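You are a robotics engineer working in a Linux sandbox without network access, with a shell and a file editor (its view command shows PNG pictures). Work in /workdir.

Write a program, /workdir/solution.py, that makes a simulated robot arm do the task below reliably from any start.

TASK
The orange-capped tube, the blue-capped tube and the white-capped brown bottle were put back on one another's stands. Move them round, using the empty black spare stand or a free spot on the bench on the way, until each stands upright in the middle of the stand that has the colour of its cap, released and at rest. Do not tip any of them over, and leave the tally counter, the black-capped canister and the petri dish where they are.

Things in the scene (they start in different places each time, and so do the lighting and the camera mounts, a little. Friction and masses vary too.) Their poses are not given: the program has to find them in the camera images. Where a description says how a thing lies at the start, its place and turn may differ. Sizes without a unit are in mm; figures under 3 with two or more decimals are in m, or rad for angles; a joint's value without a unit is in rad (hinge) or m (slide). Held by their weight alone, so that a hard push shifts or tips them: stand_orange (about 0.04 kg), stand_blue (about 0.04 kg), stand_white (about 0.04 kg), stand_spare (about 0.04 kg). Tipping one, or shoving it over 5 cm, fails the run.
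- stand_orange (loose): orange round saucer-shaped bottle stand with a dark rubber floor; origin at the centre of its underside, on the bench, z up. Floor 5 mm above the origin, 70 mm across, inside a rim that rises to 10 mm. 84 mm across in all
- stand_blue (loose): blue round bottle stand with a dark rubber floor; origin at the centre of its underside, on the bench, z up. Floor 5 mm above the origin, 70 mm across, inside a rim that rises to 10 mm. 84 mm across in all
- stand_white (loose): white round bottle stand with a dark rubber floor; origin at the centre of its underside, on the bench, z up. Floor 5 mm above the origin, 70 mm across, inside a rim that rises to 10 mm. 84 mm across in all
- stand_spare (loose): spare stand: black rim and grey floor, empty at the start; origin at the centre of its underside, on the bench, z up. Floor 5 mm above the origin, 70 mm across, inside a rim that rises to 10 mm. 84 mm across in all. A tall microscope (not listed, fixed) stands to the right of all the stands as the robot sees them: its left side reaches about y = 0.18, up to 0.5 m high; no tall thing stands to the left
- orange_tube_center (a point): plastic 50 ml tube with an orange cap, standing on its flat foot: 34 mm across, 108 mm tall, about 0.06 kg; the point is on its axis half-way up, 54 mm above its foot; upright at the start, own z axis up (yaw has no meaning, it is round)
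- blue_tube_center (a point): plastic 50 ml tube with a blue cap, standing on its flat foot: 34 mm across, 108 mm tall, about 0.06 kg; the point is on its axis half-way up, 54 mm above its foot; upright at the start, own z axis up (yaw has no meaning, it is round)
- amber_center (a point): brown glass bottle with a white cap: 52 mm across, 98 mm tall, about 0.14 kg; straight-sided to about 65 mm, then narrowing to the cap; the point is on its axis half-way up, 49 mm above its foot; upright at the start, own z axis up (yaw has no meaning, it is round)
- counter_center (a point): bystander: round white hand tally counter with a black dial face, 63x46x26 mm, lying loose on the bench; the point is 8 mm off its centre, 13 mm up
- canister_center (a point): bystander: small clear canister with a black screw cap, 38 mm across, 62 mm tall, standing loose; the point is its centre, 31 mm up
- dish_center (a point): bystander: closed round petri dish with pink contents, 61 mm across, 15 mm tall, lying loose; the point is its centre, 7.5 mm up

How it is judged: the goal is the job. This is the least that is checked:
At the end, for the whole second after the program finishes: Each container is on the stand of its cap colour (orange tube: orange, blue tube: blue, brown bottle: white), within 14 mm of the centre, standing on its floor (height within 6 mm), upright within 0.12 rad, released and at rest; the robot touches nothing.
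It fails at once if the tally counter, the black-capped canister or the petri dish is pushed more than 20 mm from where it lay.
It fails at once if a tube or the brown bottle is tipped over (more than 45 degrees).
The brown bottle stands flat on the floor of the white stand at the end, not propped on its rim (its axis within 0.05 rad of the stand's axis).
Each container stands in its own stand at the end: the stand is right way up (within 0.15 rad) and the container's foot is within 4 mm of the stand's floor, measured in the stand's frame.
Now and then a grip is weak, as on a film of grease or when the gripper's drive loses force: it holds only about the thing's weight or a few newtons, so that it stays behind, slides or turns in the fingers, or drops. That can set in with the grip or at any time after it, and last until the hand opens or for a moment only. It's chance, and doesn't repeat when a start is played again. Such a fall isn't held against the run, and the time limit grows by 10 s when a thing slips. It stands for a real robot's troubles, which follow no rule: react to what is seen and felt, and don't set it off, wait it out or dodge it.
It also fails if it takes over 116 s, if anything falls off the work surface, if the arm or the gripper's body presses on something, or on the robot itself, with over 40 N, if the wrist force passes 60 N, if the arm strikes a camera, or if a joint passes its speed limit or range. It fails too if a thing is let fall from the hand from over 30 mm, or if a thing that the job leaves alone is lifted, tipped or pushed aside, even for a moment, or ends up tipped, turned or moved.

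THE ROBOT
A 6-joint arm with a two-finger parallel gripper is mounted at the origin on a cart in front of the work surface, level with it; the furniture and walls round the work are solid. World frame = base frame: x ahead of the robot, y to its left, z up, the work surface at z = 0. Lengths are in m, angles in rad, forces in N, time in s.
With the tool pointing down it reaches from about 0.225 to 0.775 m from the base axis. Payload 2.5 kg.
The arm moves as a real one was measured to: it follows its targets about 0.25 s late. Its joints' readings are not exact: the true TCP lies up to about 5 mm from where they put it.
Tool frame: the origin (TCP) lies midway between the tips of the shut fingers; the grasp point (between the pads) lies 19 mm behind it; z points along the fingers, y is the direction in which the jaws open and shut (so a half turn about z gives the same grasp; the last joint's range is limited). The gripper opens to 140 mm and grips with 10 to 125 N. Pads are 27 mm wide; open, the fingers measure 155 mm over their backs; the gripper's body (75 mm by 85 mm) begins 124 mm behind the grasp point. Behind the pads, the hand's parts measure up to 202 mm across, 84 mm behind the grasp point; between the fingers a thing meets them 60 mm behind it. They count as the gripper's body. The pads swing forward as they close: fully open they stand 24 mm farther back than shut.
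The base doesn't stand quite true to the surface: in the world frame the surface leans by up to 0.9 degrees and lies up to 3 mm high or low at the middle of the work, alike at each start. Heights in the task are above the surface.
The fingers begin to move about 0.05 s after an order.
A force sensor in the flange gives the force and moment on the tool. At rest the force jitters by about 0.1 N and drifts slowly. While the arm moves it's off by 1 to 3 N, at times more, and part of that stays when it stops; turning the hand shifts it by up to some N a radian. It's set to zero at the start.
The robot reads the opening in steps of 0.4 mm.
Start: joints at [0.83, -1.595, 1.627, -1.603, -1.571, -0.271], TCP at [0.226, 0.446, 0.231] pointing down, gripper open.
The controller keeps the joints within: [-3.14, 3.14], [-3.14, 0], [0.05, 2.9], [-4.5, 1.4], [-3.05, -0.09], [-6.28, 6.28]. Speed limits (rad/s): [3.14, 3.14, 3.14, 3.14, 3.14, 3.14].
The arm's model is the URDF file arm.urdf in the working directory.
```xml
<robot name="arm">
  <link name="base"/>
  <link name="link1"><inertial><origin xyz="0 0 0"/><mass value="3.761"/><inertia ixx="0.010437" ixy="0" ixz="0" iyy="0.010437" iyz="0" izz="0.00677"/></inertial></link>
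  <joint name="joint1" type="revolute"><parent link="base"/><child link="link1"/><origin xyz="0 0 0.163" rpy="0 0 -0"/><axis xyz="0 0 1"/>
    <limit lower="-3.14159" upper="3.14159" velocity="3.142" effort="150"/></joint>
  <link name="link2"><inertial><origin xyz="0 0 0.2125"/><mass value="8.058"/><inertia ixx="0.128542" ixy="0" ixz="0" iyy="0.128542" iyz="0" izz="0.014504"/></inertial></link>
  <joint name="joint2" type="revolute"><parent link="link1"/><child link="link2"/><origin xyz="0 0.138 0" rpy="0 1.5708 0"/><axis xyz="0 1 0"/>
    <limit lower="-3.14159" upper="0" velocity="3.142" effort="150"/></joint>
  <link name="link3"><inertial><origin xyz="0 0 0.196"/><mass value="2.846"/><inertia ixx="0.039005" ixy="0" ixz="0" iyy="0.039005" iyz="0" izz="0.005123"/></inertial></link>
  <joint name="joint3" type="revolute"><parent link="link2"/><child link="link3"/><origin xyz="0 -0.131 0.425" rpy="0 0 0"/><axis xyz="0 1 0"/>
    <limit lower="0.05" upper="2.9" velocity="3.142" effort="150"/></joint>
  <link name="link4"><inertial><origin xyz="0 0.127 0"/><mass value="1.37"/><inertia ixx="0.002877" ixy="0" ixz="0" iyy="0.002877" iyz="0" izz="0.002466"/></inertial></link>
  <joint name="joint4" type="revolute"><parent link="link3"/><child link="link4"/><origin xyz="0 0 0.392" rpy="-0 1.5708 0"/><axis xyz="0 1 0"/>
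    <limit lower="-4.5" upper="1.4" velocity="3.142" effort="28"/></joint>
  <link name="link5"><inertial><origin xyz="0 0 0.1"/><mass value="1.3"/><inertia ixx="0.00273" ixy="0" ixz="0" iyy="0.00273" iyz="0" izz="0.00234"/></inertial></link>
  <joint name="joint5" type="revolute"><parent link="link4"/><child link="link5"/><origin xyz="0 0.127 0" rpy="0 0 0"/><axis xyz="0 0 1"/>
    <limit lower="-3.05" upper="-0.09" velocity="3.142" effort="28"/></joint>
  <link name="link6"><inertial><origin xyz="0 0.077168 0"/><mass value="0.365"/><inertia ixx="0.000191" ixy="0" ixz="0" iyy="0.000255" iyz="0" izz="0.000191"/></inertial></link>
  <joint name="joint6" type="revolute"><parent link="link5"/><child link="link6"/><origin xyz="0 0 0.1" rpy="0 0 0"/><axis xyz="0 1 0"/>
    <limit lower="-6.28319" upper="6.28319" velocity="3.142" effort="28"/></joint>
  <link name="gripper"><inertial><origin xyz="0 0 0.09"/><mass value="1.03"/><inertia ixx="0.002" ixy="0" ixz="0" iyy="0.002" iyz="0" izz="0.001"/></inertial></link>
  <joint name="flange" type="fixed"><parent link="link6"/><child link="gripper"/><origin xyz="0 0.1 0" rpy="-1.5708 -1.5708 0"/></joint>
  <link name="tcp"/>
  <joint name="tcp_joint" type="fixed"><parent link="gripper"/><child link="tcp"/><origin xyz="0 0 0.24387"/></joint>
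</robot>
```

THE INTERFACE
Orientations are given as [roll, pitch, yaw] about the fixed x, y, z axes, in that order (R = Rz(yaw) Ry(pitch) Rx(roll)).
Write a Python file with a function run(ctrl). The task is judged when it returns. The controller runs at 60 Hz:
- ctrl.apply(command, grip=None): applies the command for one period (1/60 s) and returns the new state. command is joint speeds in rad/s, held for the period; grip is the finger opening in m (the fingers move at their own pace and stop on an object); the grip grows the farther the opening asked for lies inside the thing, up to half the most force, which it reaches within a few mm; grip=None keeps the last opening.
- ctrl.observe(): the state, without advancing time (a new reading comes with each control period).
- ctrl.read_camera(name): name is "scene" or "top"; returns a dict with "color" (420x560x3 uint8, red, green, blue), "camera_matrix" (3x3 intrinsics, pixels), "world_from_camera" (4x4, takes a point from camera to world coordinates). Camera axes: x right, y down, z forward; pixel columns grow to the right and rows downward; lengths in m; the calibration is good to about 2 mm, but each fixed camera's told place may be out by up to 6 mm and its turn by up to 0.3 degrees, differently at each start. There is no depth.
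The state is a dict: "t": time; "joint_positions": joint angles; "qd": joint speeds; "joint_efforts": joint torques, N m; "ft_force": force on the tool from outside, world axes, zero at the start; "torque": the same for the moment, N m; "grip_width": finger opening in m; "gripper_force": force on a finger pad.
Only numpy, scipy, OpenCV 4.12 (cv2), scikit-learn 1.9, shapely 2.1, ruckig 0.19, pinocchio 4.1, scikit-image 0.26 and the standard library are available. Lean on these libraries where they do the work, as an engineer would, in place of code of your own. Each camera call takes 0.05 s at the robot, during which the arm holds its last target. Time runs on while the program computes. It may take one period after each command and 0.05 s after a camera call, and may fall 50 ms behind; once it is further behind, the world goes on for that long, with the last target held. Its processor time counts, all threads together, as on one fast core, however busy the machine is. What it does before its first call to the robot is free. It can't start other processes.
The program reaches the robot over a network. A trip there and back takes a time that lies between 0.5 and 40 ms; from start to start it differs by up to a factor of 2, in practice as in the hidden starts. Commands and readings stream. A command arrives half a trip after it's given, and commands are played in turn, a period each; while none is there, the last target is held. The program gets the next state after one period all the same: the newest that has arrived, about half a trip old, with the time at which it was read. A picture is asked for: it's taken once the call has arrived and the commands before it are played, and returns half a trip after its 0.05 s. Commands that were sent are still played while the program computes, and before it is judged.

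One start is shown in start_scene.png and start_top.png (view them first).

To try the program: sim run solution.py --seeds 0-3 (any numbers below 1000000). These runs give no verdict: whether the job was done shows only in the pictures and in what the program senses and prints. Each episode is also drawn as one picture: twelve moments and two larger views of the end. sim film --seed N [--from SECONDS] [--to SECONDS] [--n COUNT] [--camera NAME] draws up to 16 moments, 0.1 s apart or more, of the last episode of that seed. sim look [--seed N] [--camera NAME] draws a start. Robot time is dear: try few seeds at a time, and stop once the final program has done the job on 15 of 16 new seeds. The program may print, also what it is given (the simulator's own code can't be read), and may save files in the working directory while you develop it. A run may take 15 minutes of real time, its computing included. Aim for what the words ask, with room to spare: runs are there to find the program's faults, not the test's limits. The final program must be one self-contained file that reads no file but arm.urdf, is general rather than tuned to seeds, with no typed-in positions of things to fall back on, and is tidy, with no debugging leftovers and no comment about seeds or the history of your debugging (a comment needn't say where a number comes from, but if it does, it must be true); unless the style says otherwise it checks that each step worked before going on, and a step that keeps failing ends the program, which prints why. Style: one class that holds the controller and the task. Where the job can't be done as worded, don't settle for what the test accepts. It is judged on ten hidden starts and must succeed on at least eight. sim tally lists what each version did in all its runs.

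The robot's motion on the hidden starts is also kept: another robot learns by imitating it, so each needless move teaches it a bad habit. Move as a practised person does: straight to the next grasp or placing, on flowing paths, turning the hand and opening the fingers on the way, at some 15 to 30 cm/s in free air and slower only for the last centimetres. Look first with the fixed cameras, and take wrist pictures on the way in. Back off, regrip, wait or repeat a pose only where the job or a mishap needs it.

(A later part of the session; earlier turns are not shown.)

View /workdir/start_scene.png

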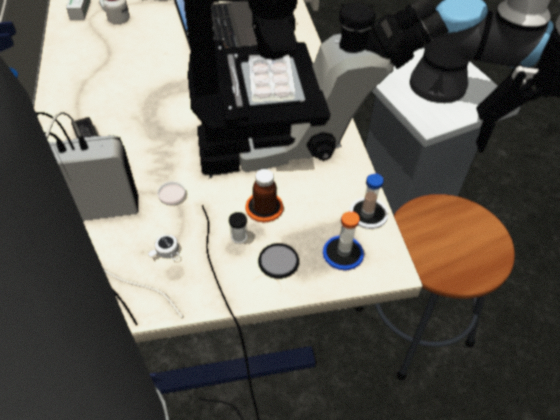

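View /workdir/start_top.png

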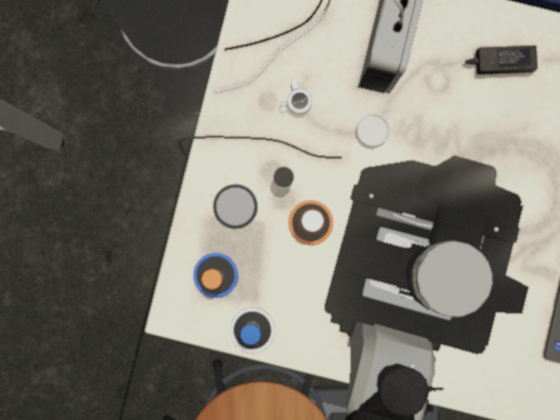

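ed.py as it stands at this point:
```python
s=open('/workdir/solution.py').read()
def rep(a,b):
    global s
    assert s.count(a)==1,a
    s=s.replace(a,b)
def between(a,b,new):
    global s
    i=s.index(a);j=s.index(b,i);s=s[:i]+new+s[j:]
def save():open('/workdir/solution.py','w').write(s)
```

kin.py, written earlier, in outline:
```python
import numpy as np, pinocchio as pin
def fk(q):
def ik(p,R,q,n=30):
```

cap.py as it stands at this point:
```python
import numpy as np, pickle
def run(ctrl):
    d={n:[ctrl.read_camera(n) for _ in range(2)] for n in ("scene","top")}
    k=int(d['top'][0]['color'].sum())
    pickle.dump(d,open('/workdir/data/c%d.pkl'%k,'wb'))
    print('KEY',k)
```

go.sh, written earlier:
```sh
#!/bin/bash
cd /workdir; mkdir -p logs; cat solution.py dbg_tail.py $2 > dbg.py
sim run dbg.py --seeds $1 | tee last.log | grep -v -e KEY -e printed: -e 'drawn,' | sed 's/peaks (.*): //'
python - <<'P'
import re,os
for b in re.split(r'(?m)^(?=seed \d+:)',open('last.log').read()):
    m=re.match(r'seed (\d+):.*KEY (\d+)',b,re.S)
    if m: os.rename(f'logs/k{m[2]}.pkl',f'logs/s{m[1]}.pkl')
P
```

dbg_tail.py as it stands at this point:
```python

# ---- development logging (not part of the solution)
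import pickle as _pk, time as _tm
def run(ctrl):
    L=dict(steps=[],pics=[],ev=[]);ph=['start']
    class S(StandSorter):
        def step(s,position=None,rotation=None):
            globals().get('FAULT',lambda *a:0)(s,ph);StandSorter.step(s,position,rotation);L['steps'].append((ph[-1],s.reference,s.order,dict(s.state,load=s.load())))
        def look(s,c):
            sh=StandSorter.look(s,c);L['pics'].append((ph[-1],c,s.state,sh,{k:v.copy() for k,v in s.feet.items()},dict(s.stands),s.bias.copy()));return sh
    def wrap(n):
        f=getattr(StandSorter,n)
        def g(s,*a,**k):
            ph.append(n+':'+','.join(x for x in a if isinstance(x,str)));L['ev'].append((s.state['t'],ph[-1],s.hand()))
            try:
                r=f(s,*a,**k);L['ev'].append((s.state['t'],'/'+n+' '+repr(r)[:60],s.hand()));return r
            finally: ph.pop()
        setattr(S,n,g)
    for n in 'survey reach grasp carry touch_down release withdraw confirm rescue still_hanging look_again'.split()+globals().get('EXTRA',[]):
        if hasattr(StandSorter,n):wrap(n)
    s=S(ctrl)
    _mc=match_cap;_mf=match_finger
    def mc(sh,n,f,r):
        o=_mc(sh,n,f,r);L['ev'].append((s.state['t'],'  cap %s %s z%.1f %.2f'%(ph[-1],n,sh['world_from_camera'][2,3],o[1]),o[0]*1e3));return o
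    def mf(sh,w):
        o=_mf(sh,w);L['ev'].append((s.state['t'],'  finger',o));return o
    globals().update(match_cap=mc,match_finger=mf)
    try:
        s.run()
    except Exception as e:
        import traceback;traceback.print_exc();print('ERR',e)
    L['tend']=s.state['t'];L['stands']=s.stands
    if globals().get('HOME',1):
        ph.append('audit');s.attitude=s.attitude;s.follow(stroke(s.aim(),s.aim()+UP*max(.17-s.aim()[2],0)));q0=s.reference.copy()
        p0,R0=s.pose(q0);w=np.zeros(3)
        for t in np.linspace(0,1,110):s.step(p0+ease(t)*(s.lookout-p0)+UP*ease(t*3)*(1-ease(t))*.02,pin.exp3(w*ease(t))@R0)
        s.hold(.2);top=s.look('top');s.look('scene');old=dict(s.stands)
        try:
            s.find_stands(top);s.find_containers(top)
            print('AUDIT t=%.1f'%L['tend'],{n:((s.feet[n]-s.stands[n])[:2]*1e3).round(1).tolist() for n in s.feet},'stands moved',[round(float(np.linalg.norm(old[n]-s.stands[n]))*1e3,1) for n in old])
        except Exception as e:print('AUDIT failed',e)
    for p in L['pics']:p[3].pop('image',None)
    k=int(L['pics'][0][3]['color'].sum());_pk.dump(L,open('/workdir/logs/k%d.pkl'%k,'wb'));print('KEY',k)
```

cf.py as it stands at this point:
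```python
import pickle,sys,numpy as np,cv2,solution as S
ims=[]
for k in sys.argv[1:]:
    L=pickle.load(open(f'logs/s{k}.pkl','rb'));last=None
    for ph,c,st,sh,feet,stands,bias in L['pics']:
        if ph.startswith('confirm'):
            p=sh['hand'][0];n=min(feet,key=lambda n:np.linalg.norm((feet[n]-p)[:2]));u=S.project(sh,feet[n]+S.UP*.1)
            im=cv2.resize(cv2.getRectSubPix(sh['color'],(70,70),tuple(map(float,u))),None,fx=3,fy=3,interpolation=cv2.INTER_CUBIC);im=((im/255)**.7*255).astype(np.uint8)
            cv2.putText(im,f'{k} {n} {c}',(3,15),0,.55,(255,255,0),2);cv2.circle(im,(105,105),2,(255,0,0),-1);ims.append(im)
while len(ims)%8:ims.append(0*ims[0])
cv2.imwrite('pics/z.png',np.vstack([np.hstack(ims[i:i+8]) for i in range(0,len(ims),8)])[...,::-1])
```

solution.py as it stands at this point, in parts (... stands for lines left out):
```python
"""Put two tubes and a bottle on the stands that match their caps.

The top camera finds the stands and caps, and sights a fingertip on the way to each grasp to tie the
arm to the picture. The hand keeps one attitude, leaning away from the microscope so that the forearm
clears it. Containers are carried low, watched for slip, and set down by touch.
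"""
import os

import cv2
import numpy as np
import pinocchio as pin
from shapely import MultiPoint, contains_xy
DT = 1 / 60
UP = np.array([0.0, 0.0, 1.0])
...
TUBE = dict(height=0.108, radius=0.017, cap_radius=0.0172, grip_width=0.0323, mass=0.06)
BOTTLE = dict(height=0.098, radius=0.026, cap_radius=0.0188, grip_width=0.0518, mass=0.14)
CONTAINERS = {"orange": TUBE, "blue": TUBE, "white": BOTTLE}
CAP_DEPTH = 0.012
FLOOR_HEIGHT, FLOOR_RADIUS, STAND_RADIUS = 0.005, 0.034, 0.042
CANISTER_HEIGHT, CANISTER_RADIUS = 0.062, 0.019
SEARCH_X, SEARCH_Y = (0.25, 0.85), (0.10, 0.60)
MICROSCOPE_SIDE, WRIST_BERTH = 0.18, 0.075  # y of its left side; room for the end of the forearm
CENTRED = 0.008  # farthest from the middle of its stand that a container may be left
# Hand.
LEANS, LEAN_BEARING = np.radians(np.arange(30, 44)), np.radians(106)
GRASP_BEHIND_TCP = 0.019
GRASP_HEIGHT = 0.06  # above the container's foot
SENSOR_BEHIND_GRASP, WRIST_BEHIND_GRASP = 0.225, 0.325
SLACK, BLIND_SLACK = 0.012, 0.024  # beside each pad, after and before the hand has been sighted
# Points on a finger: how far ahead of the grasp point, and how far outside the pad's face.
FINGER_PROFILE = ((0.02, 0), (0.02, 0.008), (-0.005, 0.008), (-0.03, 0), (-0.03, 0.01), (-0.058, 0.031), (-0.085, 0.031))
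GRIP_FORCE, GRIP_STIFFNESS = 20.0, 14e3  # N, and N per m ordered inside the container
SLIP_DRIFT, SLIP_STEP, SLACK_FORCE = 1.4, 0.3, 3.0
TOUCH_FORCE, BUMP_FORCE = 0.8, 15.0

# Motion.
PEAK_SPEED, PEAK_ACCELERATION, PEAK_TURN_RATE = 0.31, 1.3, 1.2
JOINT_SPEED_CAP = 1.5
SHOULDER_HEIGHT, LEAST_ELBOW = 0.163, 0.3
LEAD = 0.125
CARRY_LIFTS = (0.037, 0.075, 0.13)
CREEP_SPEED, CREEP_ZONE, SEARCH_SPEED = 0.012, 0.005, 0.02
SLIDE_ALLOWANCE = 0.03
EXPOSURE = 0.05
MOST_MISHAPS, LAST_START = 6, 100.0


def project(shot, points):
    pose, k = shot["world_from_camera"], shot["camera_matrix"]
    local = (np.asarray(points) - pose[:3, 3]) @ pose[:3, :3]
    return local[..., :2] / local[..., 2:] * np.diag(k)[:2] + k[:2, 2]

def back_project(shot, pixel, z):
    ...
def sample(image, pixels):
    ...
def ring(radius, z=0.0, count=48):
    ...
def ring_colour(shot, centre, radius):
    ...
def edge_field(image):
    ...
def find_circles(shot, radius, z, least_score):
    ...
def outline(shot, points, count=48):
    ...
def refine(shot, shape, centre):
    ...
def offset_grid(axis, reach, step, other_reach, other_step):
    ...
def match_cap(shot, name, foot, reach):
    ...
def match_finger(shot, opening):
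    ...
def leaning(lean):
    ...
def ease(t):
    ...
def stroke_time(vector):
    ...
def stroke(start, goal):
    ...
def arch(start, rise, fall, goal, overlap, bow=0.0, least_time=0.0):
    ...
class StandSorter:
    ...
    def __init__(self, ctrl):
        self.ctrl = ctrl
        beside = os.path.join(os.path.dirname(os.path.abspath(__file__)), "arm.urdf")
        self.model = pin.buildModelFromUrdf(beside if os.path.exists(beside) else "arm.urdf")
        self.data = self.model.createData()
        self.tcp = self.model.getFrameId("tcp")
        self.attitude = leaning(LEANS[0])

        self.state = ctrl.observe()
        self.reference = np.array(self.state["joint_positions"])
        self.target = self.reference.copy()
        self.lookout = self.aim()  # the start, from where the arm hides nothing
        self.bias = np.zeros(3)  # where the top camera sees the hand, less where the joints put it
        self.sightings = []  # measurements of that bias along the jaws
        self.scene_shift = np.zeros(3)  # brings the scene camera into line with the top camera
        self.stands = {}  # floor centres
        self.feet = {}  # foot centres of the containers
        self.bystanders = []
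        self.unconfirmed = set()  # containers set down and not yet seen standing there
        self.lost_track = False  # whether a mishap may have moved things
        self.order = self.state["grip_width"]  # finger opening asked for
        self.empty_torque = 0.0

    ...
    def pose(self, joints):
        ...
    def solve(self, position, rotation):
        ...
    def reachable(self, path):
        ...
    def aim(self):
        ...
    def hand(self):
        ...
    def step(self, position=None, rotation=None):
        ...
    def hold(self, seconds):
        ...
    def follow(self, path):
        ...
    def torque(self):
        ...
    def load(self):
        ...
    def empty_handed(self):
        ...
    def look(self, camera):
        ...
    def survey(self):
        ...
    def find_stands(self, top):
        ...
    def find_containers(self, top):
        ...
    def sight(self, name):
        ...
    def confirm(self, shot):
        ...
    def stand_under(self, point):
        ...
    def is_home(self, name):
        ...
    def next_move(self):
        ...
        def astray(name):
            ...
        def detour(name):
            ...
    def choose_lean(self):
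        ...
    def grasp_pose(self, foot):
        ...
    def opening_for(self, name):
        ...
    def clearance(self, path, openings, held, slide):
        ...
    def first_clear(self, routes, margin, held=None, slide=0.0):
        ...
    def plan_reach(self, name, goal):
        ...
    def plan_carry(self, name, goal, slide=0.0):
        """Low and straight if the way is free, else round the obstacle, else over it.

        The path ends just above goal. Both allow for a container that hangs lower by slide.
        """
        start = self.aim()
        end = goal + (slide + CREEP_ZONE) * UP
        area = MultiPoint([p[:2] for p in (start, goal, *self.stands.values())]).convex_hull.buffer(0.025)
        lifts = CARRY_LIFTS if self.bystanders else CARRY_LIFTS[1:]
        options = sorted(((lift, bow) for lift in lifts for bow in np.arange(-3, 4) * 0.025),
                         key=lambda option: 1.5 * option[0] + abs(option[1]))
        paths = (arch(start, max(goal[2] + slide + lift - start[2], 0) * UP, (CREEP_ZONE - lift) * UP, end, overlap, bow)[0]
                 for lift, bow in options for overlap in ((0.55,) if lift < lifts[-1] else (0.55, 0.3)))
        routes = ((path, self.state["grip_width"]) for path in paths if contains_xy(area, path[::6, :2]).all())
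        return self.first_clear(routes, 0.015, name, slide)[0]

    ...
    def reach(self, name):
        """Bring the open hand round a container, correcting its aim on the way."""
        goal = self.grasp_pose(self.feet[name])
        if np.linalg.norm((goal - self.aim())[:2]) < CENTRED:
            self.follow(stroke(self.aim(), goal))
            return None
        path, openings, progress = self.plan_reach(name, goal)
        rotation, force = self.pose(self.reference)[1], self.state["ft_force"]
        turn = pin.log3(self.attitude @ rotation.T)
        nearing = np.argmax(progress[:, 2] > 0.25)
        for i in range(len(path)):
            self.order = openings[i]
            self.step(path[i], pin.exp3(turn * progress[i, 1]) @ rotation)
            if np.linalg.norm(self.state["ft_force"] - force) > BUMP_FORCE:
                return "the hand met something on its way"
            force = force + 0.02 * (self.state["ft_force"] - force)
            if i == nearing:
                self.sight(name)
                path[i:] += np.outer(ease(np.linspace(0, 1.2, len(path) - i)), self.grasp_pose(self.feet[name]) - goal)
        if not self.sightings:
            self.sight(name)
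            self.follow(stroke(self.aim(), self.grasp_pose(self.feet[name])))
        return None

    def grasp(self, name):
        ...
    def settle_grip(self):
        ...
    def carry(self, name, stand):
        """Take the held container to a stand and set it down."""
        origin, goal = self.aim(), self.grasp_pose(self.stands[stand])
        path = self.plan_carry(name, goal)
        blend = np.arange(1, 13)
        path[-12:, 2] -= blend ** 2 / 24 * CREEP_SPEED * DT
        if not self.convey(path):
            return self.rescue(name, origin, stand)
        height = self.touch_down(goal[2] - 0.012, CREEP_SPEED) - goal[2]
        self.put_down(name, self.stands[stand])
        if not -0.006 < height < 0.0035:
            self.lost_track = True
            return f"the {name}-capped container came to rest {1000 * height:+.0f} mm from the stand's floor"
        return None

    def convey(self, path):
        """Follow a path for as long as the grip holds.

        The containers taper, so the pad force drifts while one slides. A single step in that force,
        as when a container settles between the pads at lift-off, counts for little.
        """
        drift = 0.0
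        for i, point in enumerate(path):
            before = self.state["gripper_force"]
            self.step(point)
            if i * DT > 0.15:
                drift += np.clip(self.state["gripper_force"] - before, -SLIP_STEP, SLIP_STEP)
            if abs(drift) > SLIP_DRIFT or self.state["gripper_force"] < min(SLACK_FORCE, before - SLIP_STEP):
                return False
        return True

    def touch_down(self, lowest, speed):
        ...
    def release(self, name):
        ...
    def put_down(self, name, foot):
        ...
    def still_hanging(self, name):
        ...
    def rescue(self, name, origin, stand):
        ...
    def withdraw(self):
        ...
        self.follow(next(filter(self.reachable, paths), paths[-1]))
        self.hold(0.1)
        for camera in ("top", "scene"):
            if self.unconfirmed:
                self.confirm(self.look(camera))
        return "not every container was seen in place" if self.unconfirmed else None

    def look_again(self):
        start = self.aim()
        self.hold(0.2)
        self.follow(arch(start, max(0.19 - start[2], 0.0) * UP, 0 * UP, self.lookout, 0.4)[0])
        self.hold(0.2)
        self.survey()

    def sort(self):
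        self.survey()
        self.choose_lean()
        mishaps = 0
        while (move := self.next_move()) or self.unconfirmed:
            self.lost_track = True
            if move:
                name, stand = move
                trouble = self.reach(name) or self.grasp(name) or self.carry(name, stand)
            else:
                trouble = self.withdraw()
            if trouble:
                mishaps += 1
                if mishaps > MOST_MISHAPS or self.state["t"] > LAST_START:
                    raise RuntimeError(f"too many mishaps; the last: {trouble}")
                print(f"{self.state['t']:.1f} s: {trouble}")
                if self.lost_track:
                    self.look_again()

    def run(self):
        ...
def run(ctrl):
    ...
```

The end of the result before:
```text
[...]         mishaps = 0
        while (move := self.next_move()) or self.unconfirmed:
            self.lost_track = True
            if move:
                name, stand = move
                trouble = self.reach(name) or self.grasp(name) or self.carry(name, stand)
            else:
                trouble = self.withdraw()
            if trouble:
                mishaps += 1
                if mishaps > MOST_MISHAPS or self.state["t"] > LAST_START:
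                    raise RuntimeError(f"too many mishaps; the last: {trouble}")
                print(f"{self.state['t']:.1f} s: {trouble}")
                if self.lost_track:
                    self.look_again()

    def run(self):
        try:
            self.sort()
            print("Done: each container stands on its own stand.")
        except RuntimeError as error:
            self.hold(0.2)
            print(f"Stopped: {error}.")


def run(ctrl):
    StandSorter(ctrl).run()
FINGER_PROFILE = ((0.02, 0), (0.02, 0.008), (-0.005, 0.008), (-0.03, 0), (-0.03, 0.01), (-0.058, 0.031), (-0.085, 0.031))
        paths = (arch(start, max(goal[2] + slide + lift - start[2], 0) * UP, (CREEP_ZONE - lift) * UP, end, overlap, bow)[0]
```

```bash
cd /workdir; python - <<'E'
from ed import *
rep("FINGER_PROFILE = ((0.02, 0), (0.02, 0.008), (-0.005, 0.008), (-0.03, 0), (-0.03, 0.01), (-0.058, 0.031), (-0.085, 0.031))","FINGER_PROFILE = ((0.02, 0), (0.02, 0.008), (-0.005, 0.008), (-0.03, 0), (-0.03, 0.01),\n                  (-0.058, 0.031), (-0.085, 0.031))")
rep('''        end = goal + (slide + CREEP_ZONE) * UP
''','''        end = goal + (slide + CREEP_ZONE) * UP
        floor = goal[2] + slide - start[2]
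''')
rep("max(goal[2] + slide + lift - start[2], 0)","max(floor + lift, 0)")
rep("SLIP_DRIFT, SLIP_STEP, SLACK_FORCE = 1.4, 0.3, 3.0\n","SLIP_DRIFT, SLIP_STEP, LOOSE_FORCE = 1.4, 0.3, 3.0  # pad force in N; see StandSorter.convey\n")
rep("min(SLACK_FORCE,","min(LOOSE_FORCE,")
rep("LEAD = 0.125\n","LEAD = 0.125  # s by which the joint targets run ahead\n")
rep("SLIDE_ALLOWANCE = 0.03\nEXPOSURE = 0.05\nMOST_MISHAPS, LAST_START = 6, 100.0\n","SLIDE_ALLOWANCE = 0.03  # how much lower a container that has slipped may hang\nEXPOSURE = 0.05  # s that a picture takes\nMOST_MISHAPS, LAST_RETRY = 6, 100.0\n")
rep("> LAST_START","> LAST_RETRY")
rep('''        blend = np.arange(1, 13)
        path[-12:, 2] -= blend ** 2 / 24 * CREEP_SPEED * DT
''','''        creep = np.cumsum(np.linspace(0, CREEP_SPEED, 12)) * DT  # so that the descent runs on into the touch
        path[-len(creep):, 2] -= creep
''')
rep('''                return "the hand met''','''                self.reference = np.array(self.state["joint_positions"])
                return "the hand met''')
rep('''    def sort(self):
''','''    def sort(self):
        """Move containers until all are seen at home, going on from what is seen after each mishap."""
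''')
rep('''    def look_again(self):
''','''    def look_again(self):
        """Take the arm out of the picture and find everything afresh."""
''')
rep("The top camera finds the stands and caps, and sights a fingertip on the way to each grasp to tie the\narm to the picture. The hand keeps one attitude, leaning away from the microscope so that the forearm\nclears it. Containers are carried low, watched for slip, and set down by touch.","The top camera finds the stands and caps, and sights a fingertip on the way to each grasp to tie the\narm to the picture. The hand keeps one attitude, leaning away from the microscope so that the forearm\nclears it. Containers are carried low where the way allows, felt for slip, and set down by touch.\nBoth cameras serve to confirm where they end up.")
save()
t=open('dbg_tail.py').read()
t=t.replace("        except Exception as e:print('AUDIT failed',e)","""            a=L['pics'][0][3]['color'].astype(np.float32);b=top['color'].astype(np.float32);df=cv2.GaussianBlur(np.abs(a-b).max(2),(0,0),.8)
            for c in s.stands.values():
                for z in (0,.11):cv2.circle(df,tuple(project(top,c+z*UP).astype(int).tolist()),27 if z==0 else 18,0,-1)
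            print('   bystanders: max image change',[int(cv2.getRectSubPix(df,(36,36),tuple(map(float,project(top,c)))).max()) for c in s.bystanders])
        except Exception as e:print('AUDIT failed',e)""")
open('dbg_tail.py','w').write(t)
E
cat > sp.py <<'E'
import pickle,sys,numpy as np,cv2
from kin import fk
im=np.full((300*len(sys.argv[1:]),1800,3),255,np.uint8)
for r,k in enumerate(sys.argv[1:]):
    L=pickle.load(open(f'logs/s{k}.pkl','rb'));S=[s for s in L['steps'] if s[0]!='audit']
    t=np.array([s[3]['t'] for s in S]);P=np.array([fk(s[3]['joint_positions'])[0] for s in S]);w=np.array([s[3]['grip_width'] for s in S])
    print(k,[(S[i+1][0],round(float(d),3)) for i,d in enumerate(np.diff(t)) if d>.03])
    v=np.linalg.norm(P[3:]-P[:-3],axis=1)/np.maximum(t[3:]-t[:-3],1e-3)
    for y in (.1,.2,.3):cv2.line(im,(0,int(300*r+290-y*750)),(1800,int(300*r+290-y*750)),(210,210,210))
    for x,y,c in((t[1:-2],v,(0,0,0)),(t,P[:,2],(255,0,0)),(t,w,(0,150,0))):cv2.polylines(im,[np.c_[x*90,300*r+290-y*750].astype(np.int32)],False,c)
cv2.imwrite('pics/z.png',im)
E
python sp.py 100 102 124; ./go.sh 32 fB.py; ./go.sh 36 fA.py; ./go.sh 37 fC.py
```

View /workdir/pics/z.png

```text
100 [('reach:blue', 0.067), ('reach:white', 0.067), ('reach:orange', 0.075), ('reach:blue', 0.067)]
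102 [('reach:orange', 0.067), ('reach:blue', 0.075), ('reach:white', 0.067), ('reach:orange', 0.067)]
124 [('reach:blue', 0.067), ('reach:white', 0.067), ('reach:orange', 0.075), ('reach:blue', 0.067)]
seed 32: ran (33.57 s, 0.09 s of it while the program computed)
  {'wrist_N': 14.72, 'joint_speed': 0.37}
    inject first 3.62
    6.9 s: the blue-capped container slipped
    inject bottle 12.50
    13.3 s: the white-capped container slipped
    Done: each container stands on its own stand.
    AUDIT t=30.0 {'orange': [-3.5, 1.9], 'white': [1.4, -0.5], 'blue': [0.4, 0.5]} stands moved [0.7, 0.3, 0.3, 0.1]
       bystanders: max image change [2]
1 run
seed 36: ran (30.77 s, 0.18 s of it while the program computed)
  {'wrist_N': 18.47, 'joint_speed': 0.37}
    inject first 2.90
    5.3 s: the blue-capped container slipped
    inject bottle 11.56
    11.9 s: the white-capped container slipped
    Done: each container stands on its own stand.
    AUDIT t=27.2 {'white': [0.7, -2.5], 'orange': [-0.8, -2.0], 'blue': [1.0, 1.0]} stands moved [0.0, 0.1, 2.1, 0.0]
       bystanders: max image change [3, 2]
1 run
seed 37: ran (27.19 s, 0.15 s of it while the program computed)
  {'wrist_N': 10.19, 'joint_speed': 0.3}
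    inject first 2.50
    5.1 s: the orange-capped container slipped
    inject other 9.97
    12.9 s: the blue-capped container slipped
    inject bottle 15.14
    16.2 s: the white-capped container slipped
    Done: each container stands on its own stand.
    AUDIT t=23.6 {'white': [0.9, 0.9], 'orange': [2.6, 1.4], 'blue': [2.9, 1.4]} stands moved [0.0, 2.8, 0.5, 0.0]
       bystanders: max image change [3, 2]
1 run
```

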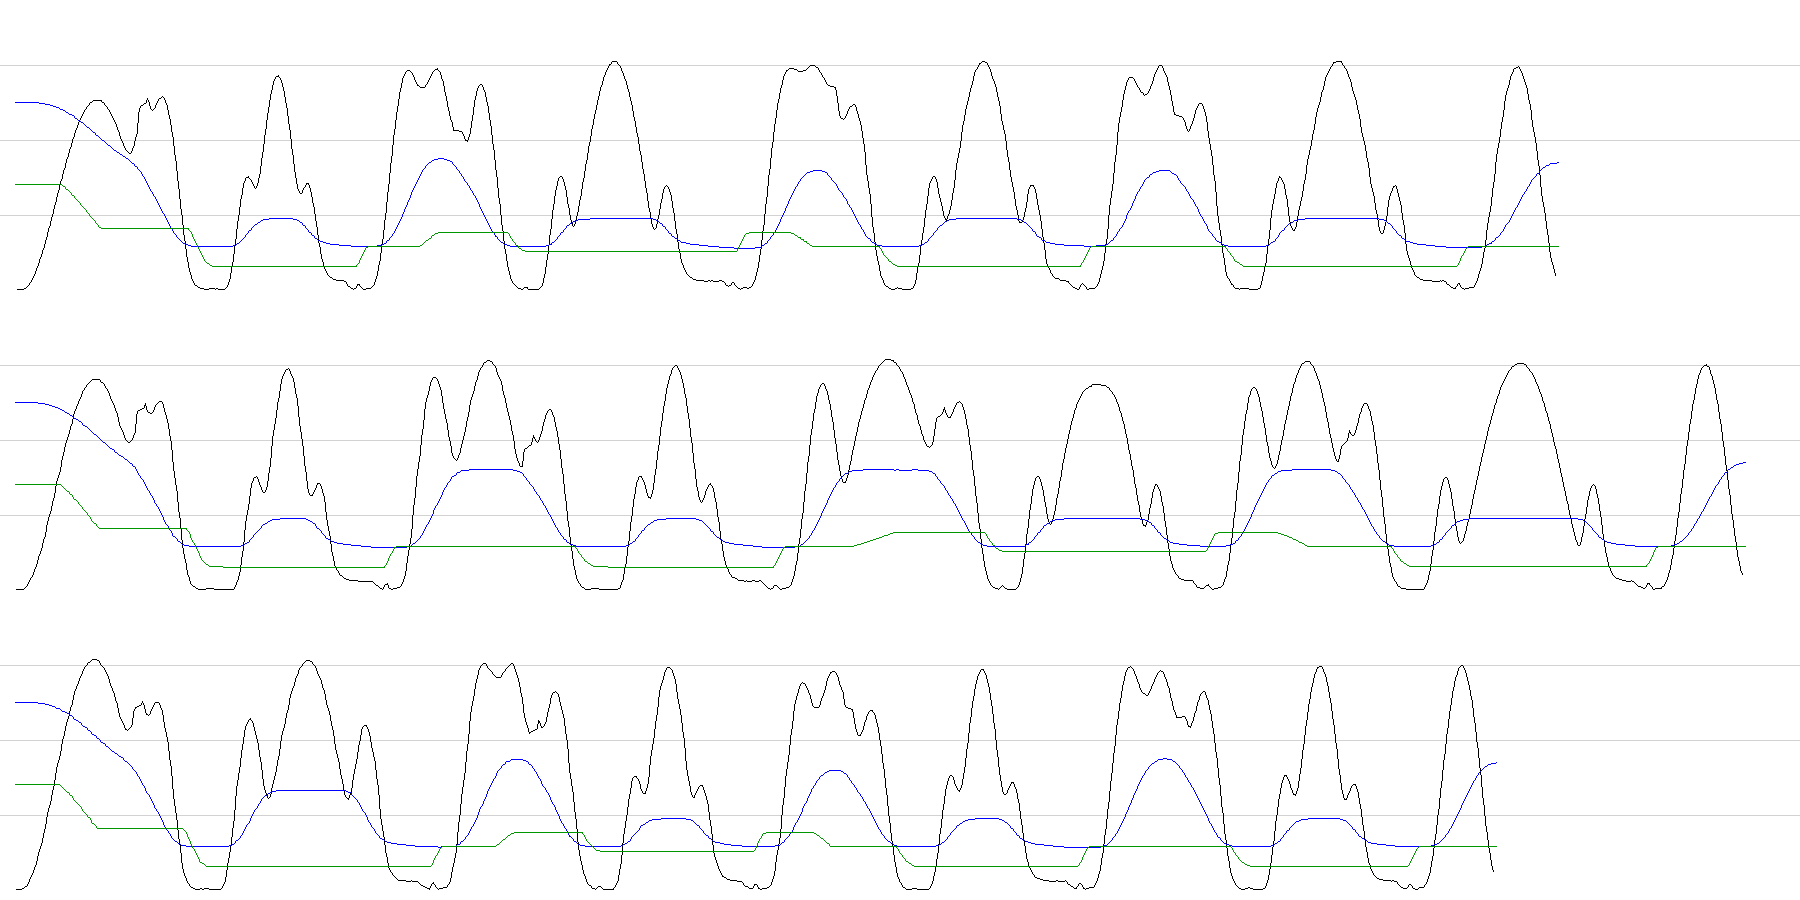

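```bash
cd /workdir; awk 'length>120' solution.py; sim run solution.py --seeds 5000-5015 | tee fin.log | grep -v -e printed: -e 'drawn,' | sed 's/peaks (.*): //'; python - <<'E'
import re,cv2,numpy as np
f=re.findall(r'picture: (\S+)',open('fin.log').read());print(len(f))
for part in range(2):
    ims=[]
    for p in f[8*part:8*part+8]:
        im=cv2.imread(p);a=np.hstack([im[830:1100,140:400],im[790:1060,830:1090]]);a=cv2.resize(a,None,fx=1.6,fy=1.6,interpolation=cv2.INTER_CUBIC);cv2.putText(a,p[-8:-4],(5,25),0,.9,(0,255,255),2);ims.append(a)
    cv2.imwrite(f'pics/end{part}.png',np.vstack([np.hstack(ims[i:i+2]) for i in range(0,8,2)]))
E
```

View /workdir/pics/end0.png

View /workdir/pics/end1.png

```text
seed 5000: ran (18.27 s)
  {'wrist_N': 13.1, 'joint_speed': 0.32}
    Done: each container stands on its own stand.
seed 5001: ran (20.04 s, 0.05 s of it while the program computed)
  {'wrist_N': 11.27, 'joint_speed': 0.39}
    Done: each container stands on its own stand.
seed 5002: ran (18.59 s)
  {'wrist_N': 14.3, 'joint_speed': 0.32}
    Done: each container stands on its own stand.
seed 5003: ran (19.41 s, 0.05 s of it while the program computed)
  {'wrist_N': 14.32, 'joint_speed': 0.4}
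    Done: each container stands on its own stand.
seed 5004: ran (18.74 s, 0.05 s of it while the program computed)
  {'wrist_N': 13.07, 'joint_speed': 0.35}
    Done: each container stands on its own stand.
seed 5005: ran (20.05 s, 0.06 s of it while the program computed)
  {'wrist_N': 12.93, 'joint_speed': 0.37}
    Done: each container stands on its own stand.
seed 5006: ran (18.61 s)
  {'wrist_N': 12.74, 'joint_speed': 0.35}
    Done: each container stands on its own stand.
seed 5007: ran (8.6 s, 0.05 s of it while the program computed)
  {'wrist_N': 8.11, 'joint_speed': 0.28}
    Stopped: found no clear path.
seed 5008: ran (17.81 s, 0.05 s of it while the program computed)
  {'wrist_N': 10.77, 'joint_speed': 0.37}
    Done: each container stands on its own stand.
seed 5009: ran (18.26 s, 0.05 s of it while the program computed)
  {'wrist_N': 11.71, 'joint_speed': 0.36}
    Done: each container stands on its own stand.
seed 5010: ran (20.09 s, 0.05 s of it while the program computed)
  {'wrist_N': 13.09, 'joint_speed': 0.4}
    11.1 s: the white-capped container slipped
    Done: each container stands on its own stand.
seed 5011: ran (20.24 s, 0.07 s of it while the program computed)
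  {'wrist_N': 11.29, 'joint_speed': 0.42}
    Done: each container stands on its own stand.
seed 5012: ran (18.68 s, 0.06 s of it while the program computed)
  {'wrist_N': 12.4, 'joint_speed': 0.44}
    Done: each container stands on its own stand.
seed 5013: ran (19.37 s)
  {'wrist_N': 14.04, 'joint_speed': 0.31}
    Done: each container stands on its own stand.
seed 5014: ran (19.19 s, 0.05 s of it while the program computed)
  {'wrist_N': 12.3, 'joint_speed': 0.38}
    Done: each container stands on its own stand.
seed 5015: ran (18.27 s, 0.05 s of it while the program computed)
  {'wrist_N': 11.16, 'joint_speed': 0.36}
    Done: each container stands on its own stand.
16 run
16
```

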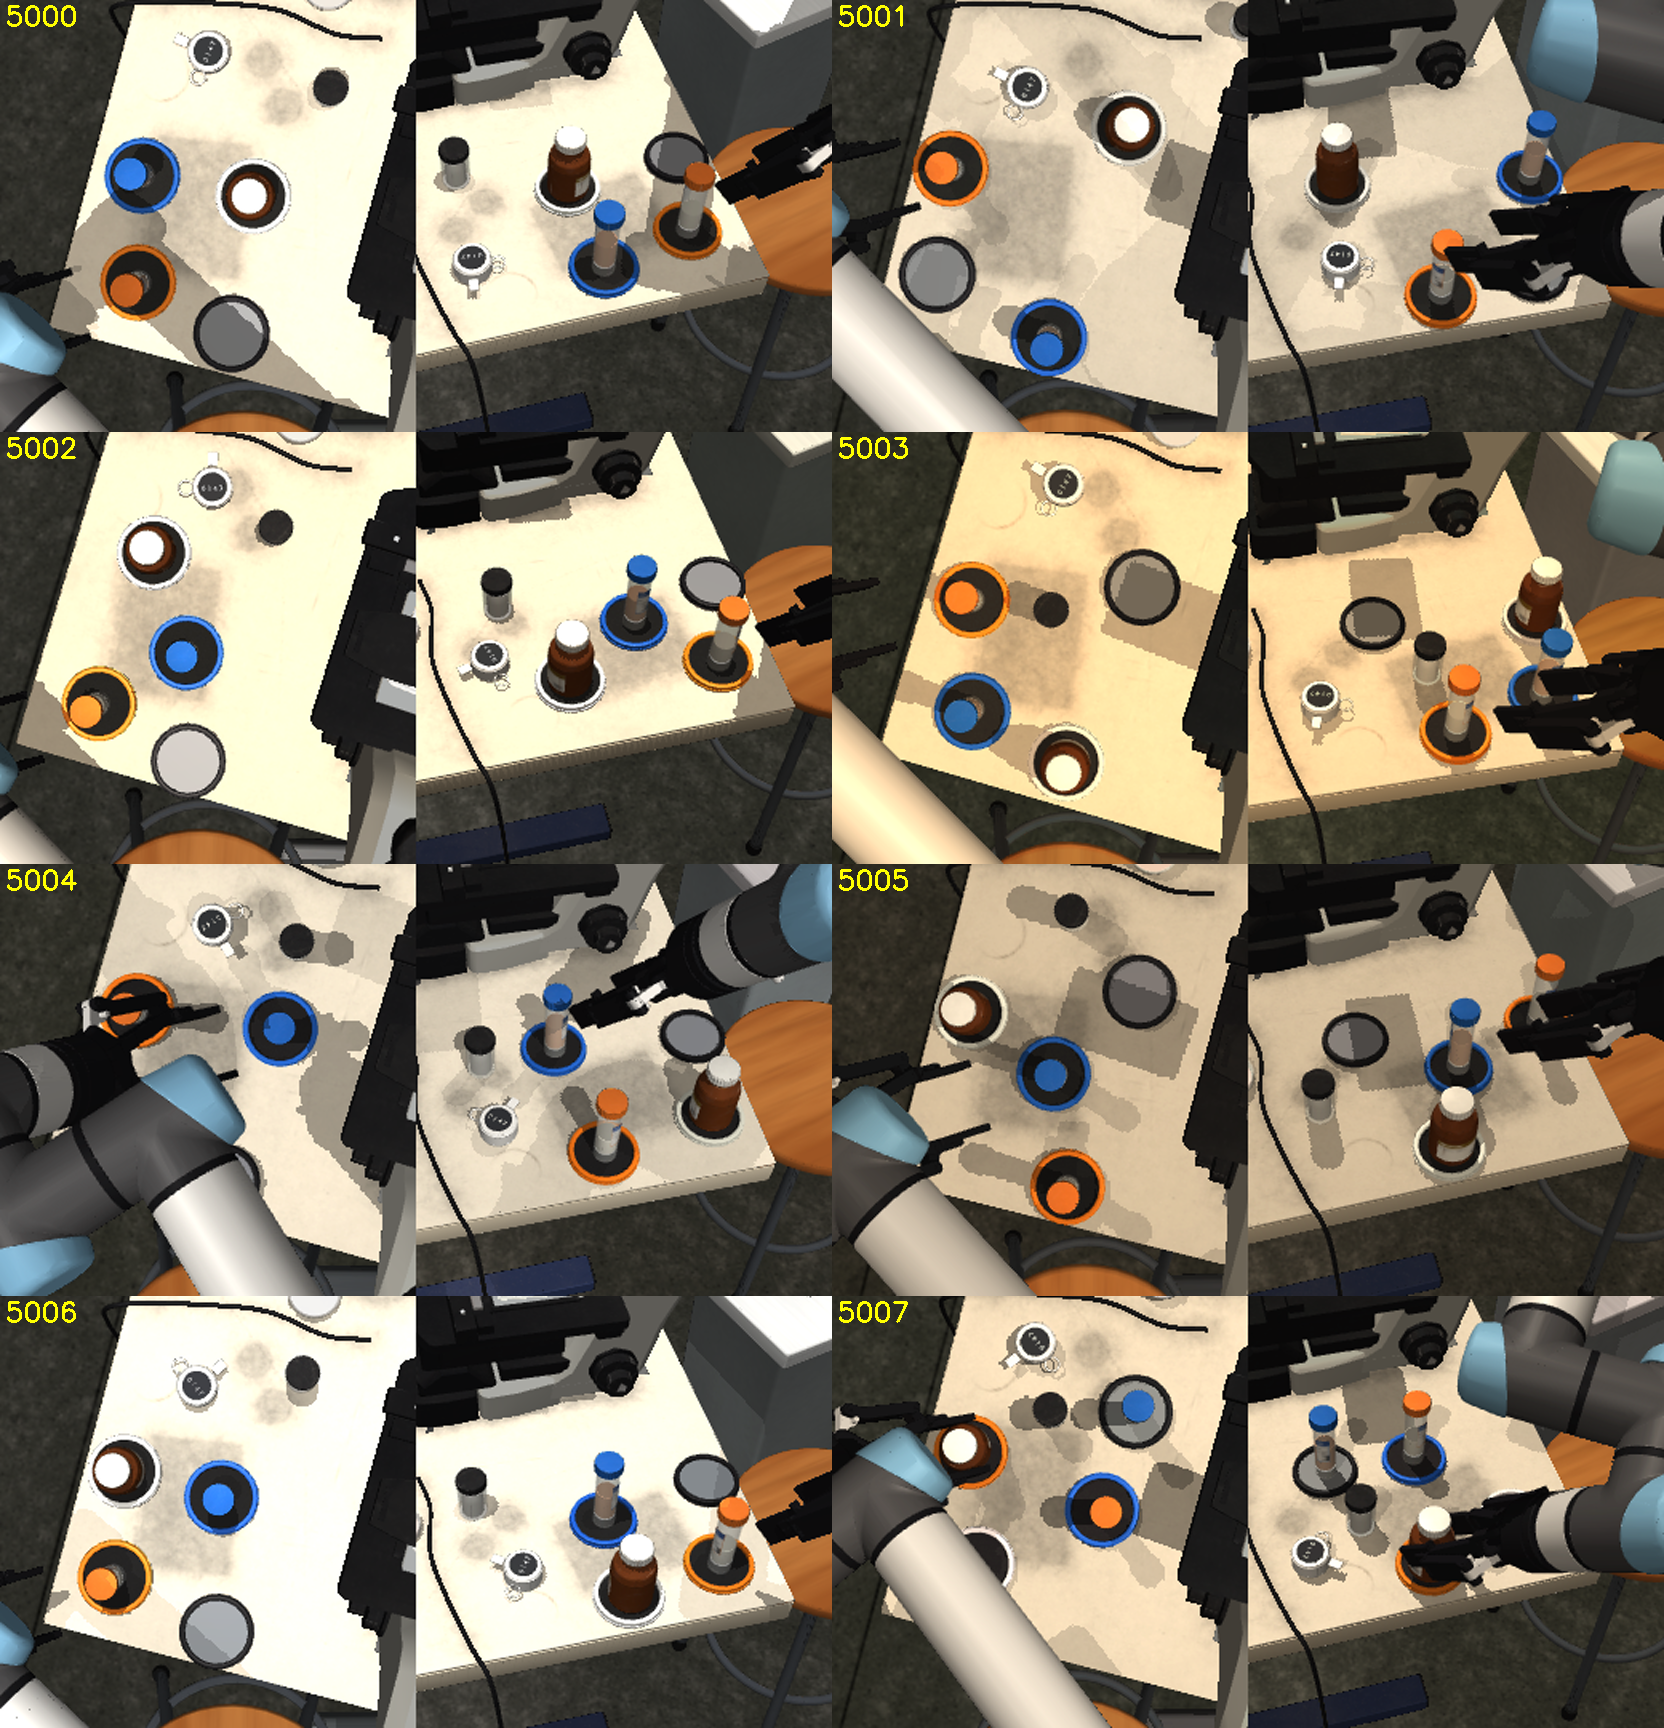

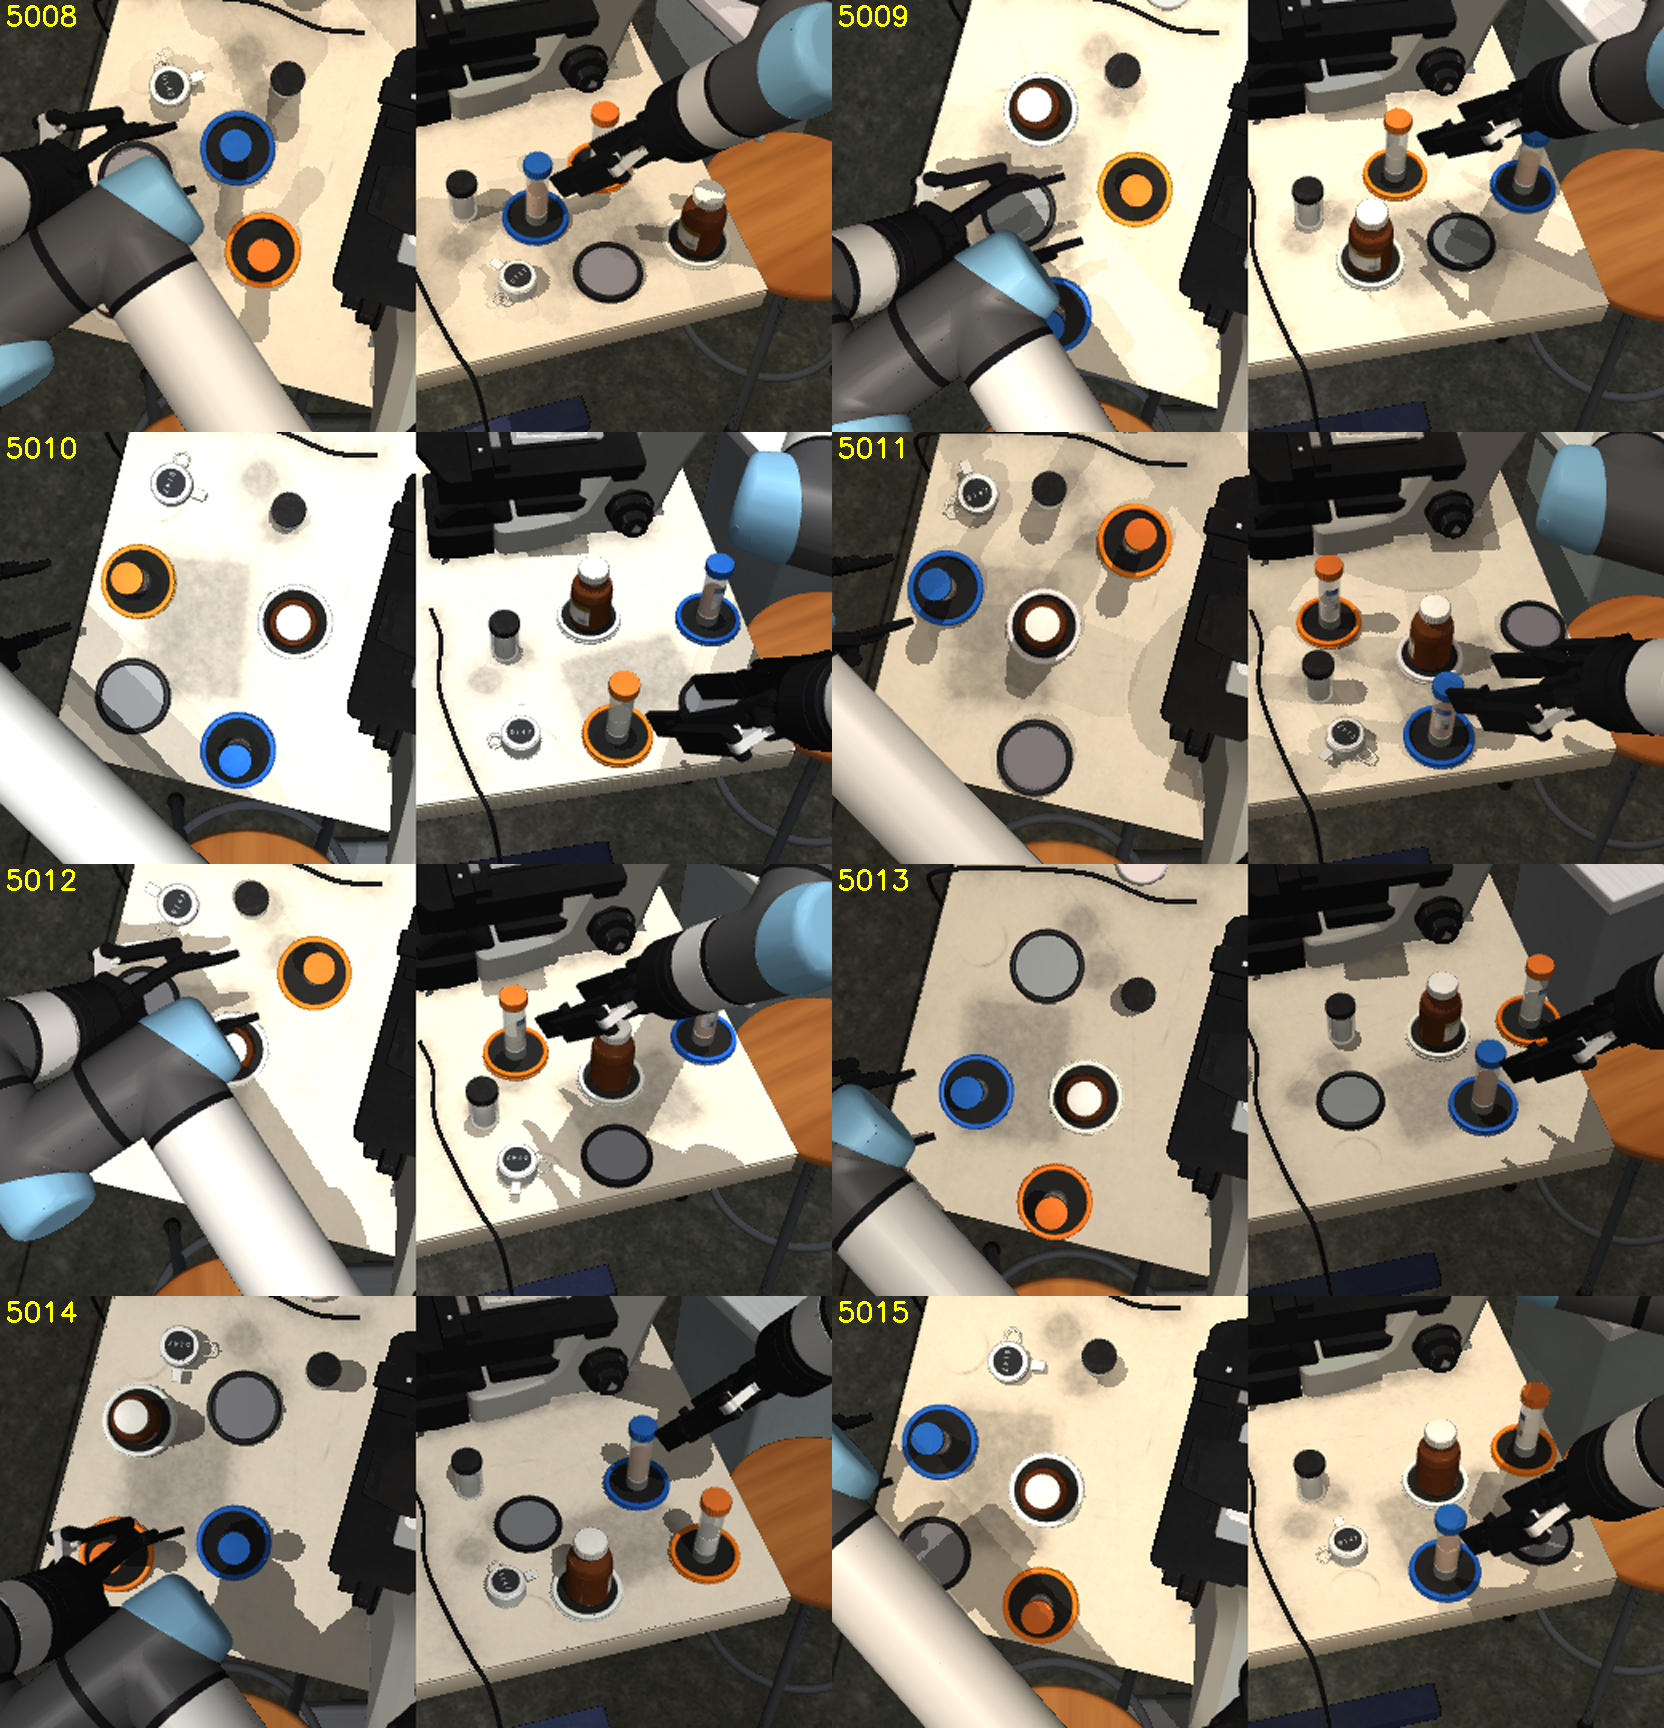

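```bash
cd /workdir; cp solution.py v_prev.py; sim run cap.py --seeds 5007 > cap.log; mv data/c*.pkl data/s5007.pkl; python - <<'E'
import pickle,numpy as np,solution as S,kin
np.set_printoptions(precision=3,suppress=True)
class C:
    def __init__(s,d):s.d=d
    def observe(s):return dict(t=0,joint_positions=kin.Q0,grip_width=.14)
    def read_camera(s,n):return s.d[n][0]
s=S.StandSorter(C(pickle.load(open('data/s5007.pkl','rb'))));s.survey();s.choose_lean();print(s.stands,s.feet,s.bystanders,s.attitude)
s.feet['blue']=s.stands['spare'];s.sightings=[0];s.order=.05;s.state['grip_width']=.051
for b in (-.012,-.006,0,.006):
  s.bias=b*s.attitude[:,1];g=s.grasp_pose(s.feet['white']);s.reference=kin.ik(g,s.attitude,s.reference);print(b,s.reference)
  try:print(len(s.plan_carry('white',s.grasp_pose(s.stands['white']))))
  except Exception as e:print(e)
print([round(kin.ik(g+[0,0,z],s.attitude,s.reference)[2],2) for z in (0,.037,.075,.1)])
E
```

```text
{'blue': array([0.515, 0.251, 0.005]), 'orange': array([0.582, 0.397, 0.005]), 'white': array([0.457, 0.391, 0.005]), 'spare': array([0.624, 0.213, 0.005])} {'white': array([0.584, 0.399, 0.005]), 'orange': array([0.514, 0.247, 0.005]), 'blue': array([0.453, 0.391, 0.005])} [array([0.623, 0.306, 0.062]), array([0.696, 0.323, 0.062]), array([0.457, 0.437, 0.062])] [[-0.211  0.961  0.177]
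 [ 0.736  0.276 -0.618]
 [-0.643  0.    -0.766]]
-0.012 [ 0.675 -0.712  0.959 -1.505 -2.206 -1.071]
found no clear path
-0.006 [ 0.678 -0.726  0.985 -1.515 -2.205 -1.068]
found no clear path
0 [ 0.681 -0.74   1.01  -1.524 -2.204 -1.064]
found no clear path
0.006 [ 0.684 -0.754  1.034 -1.532 -2.203 -1.061]
found no clear path
[np.float64(1.03), np.float64(0.98), np.float64(0.91), np.float64(0.86)]
```

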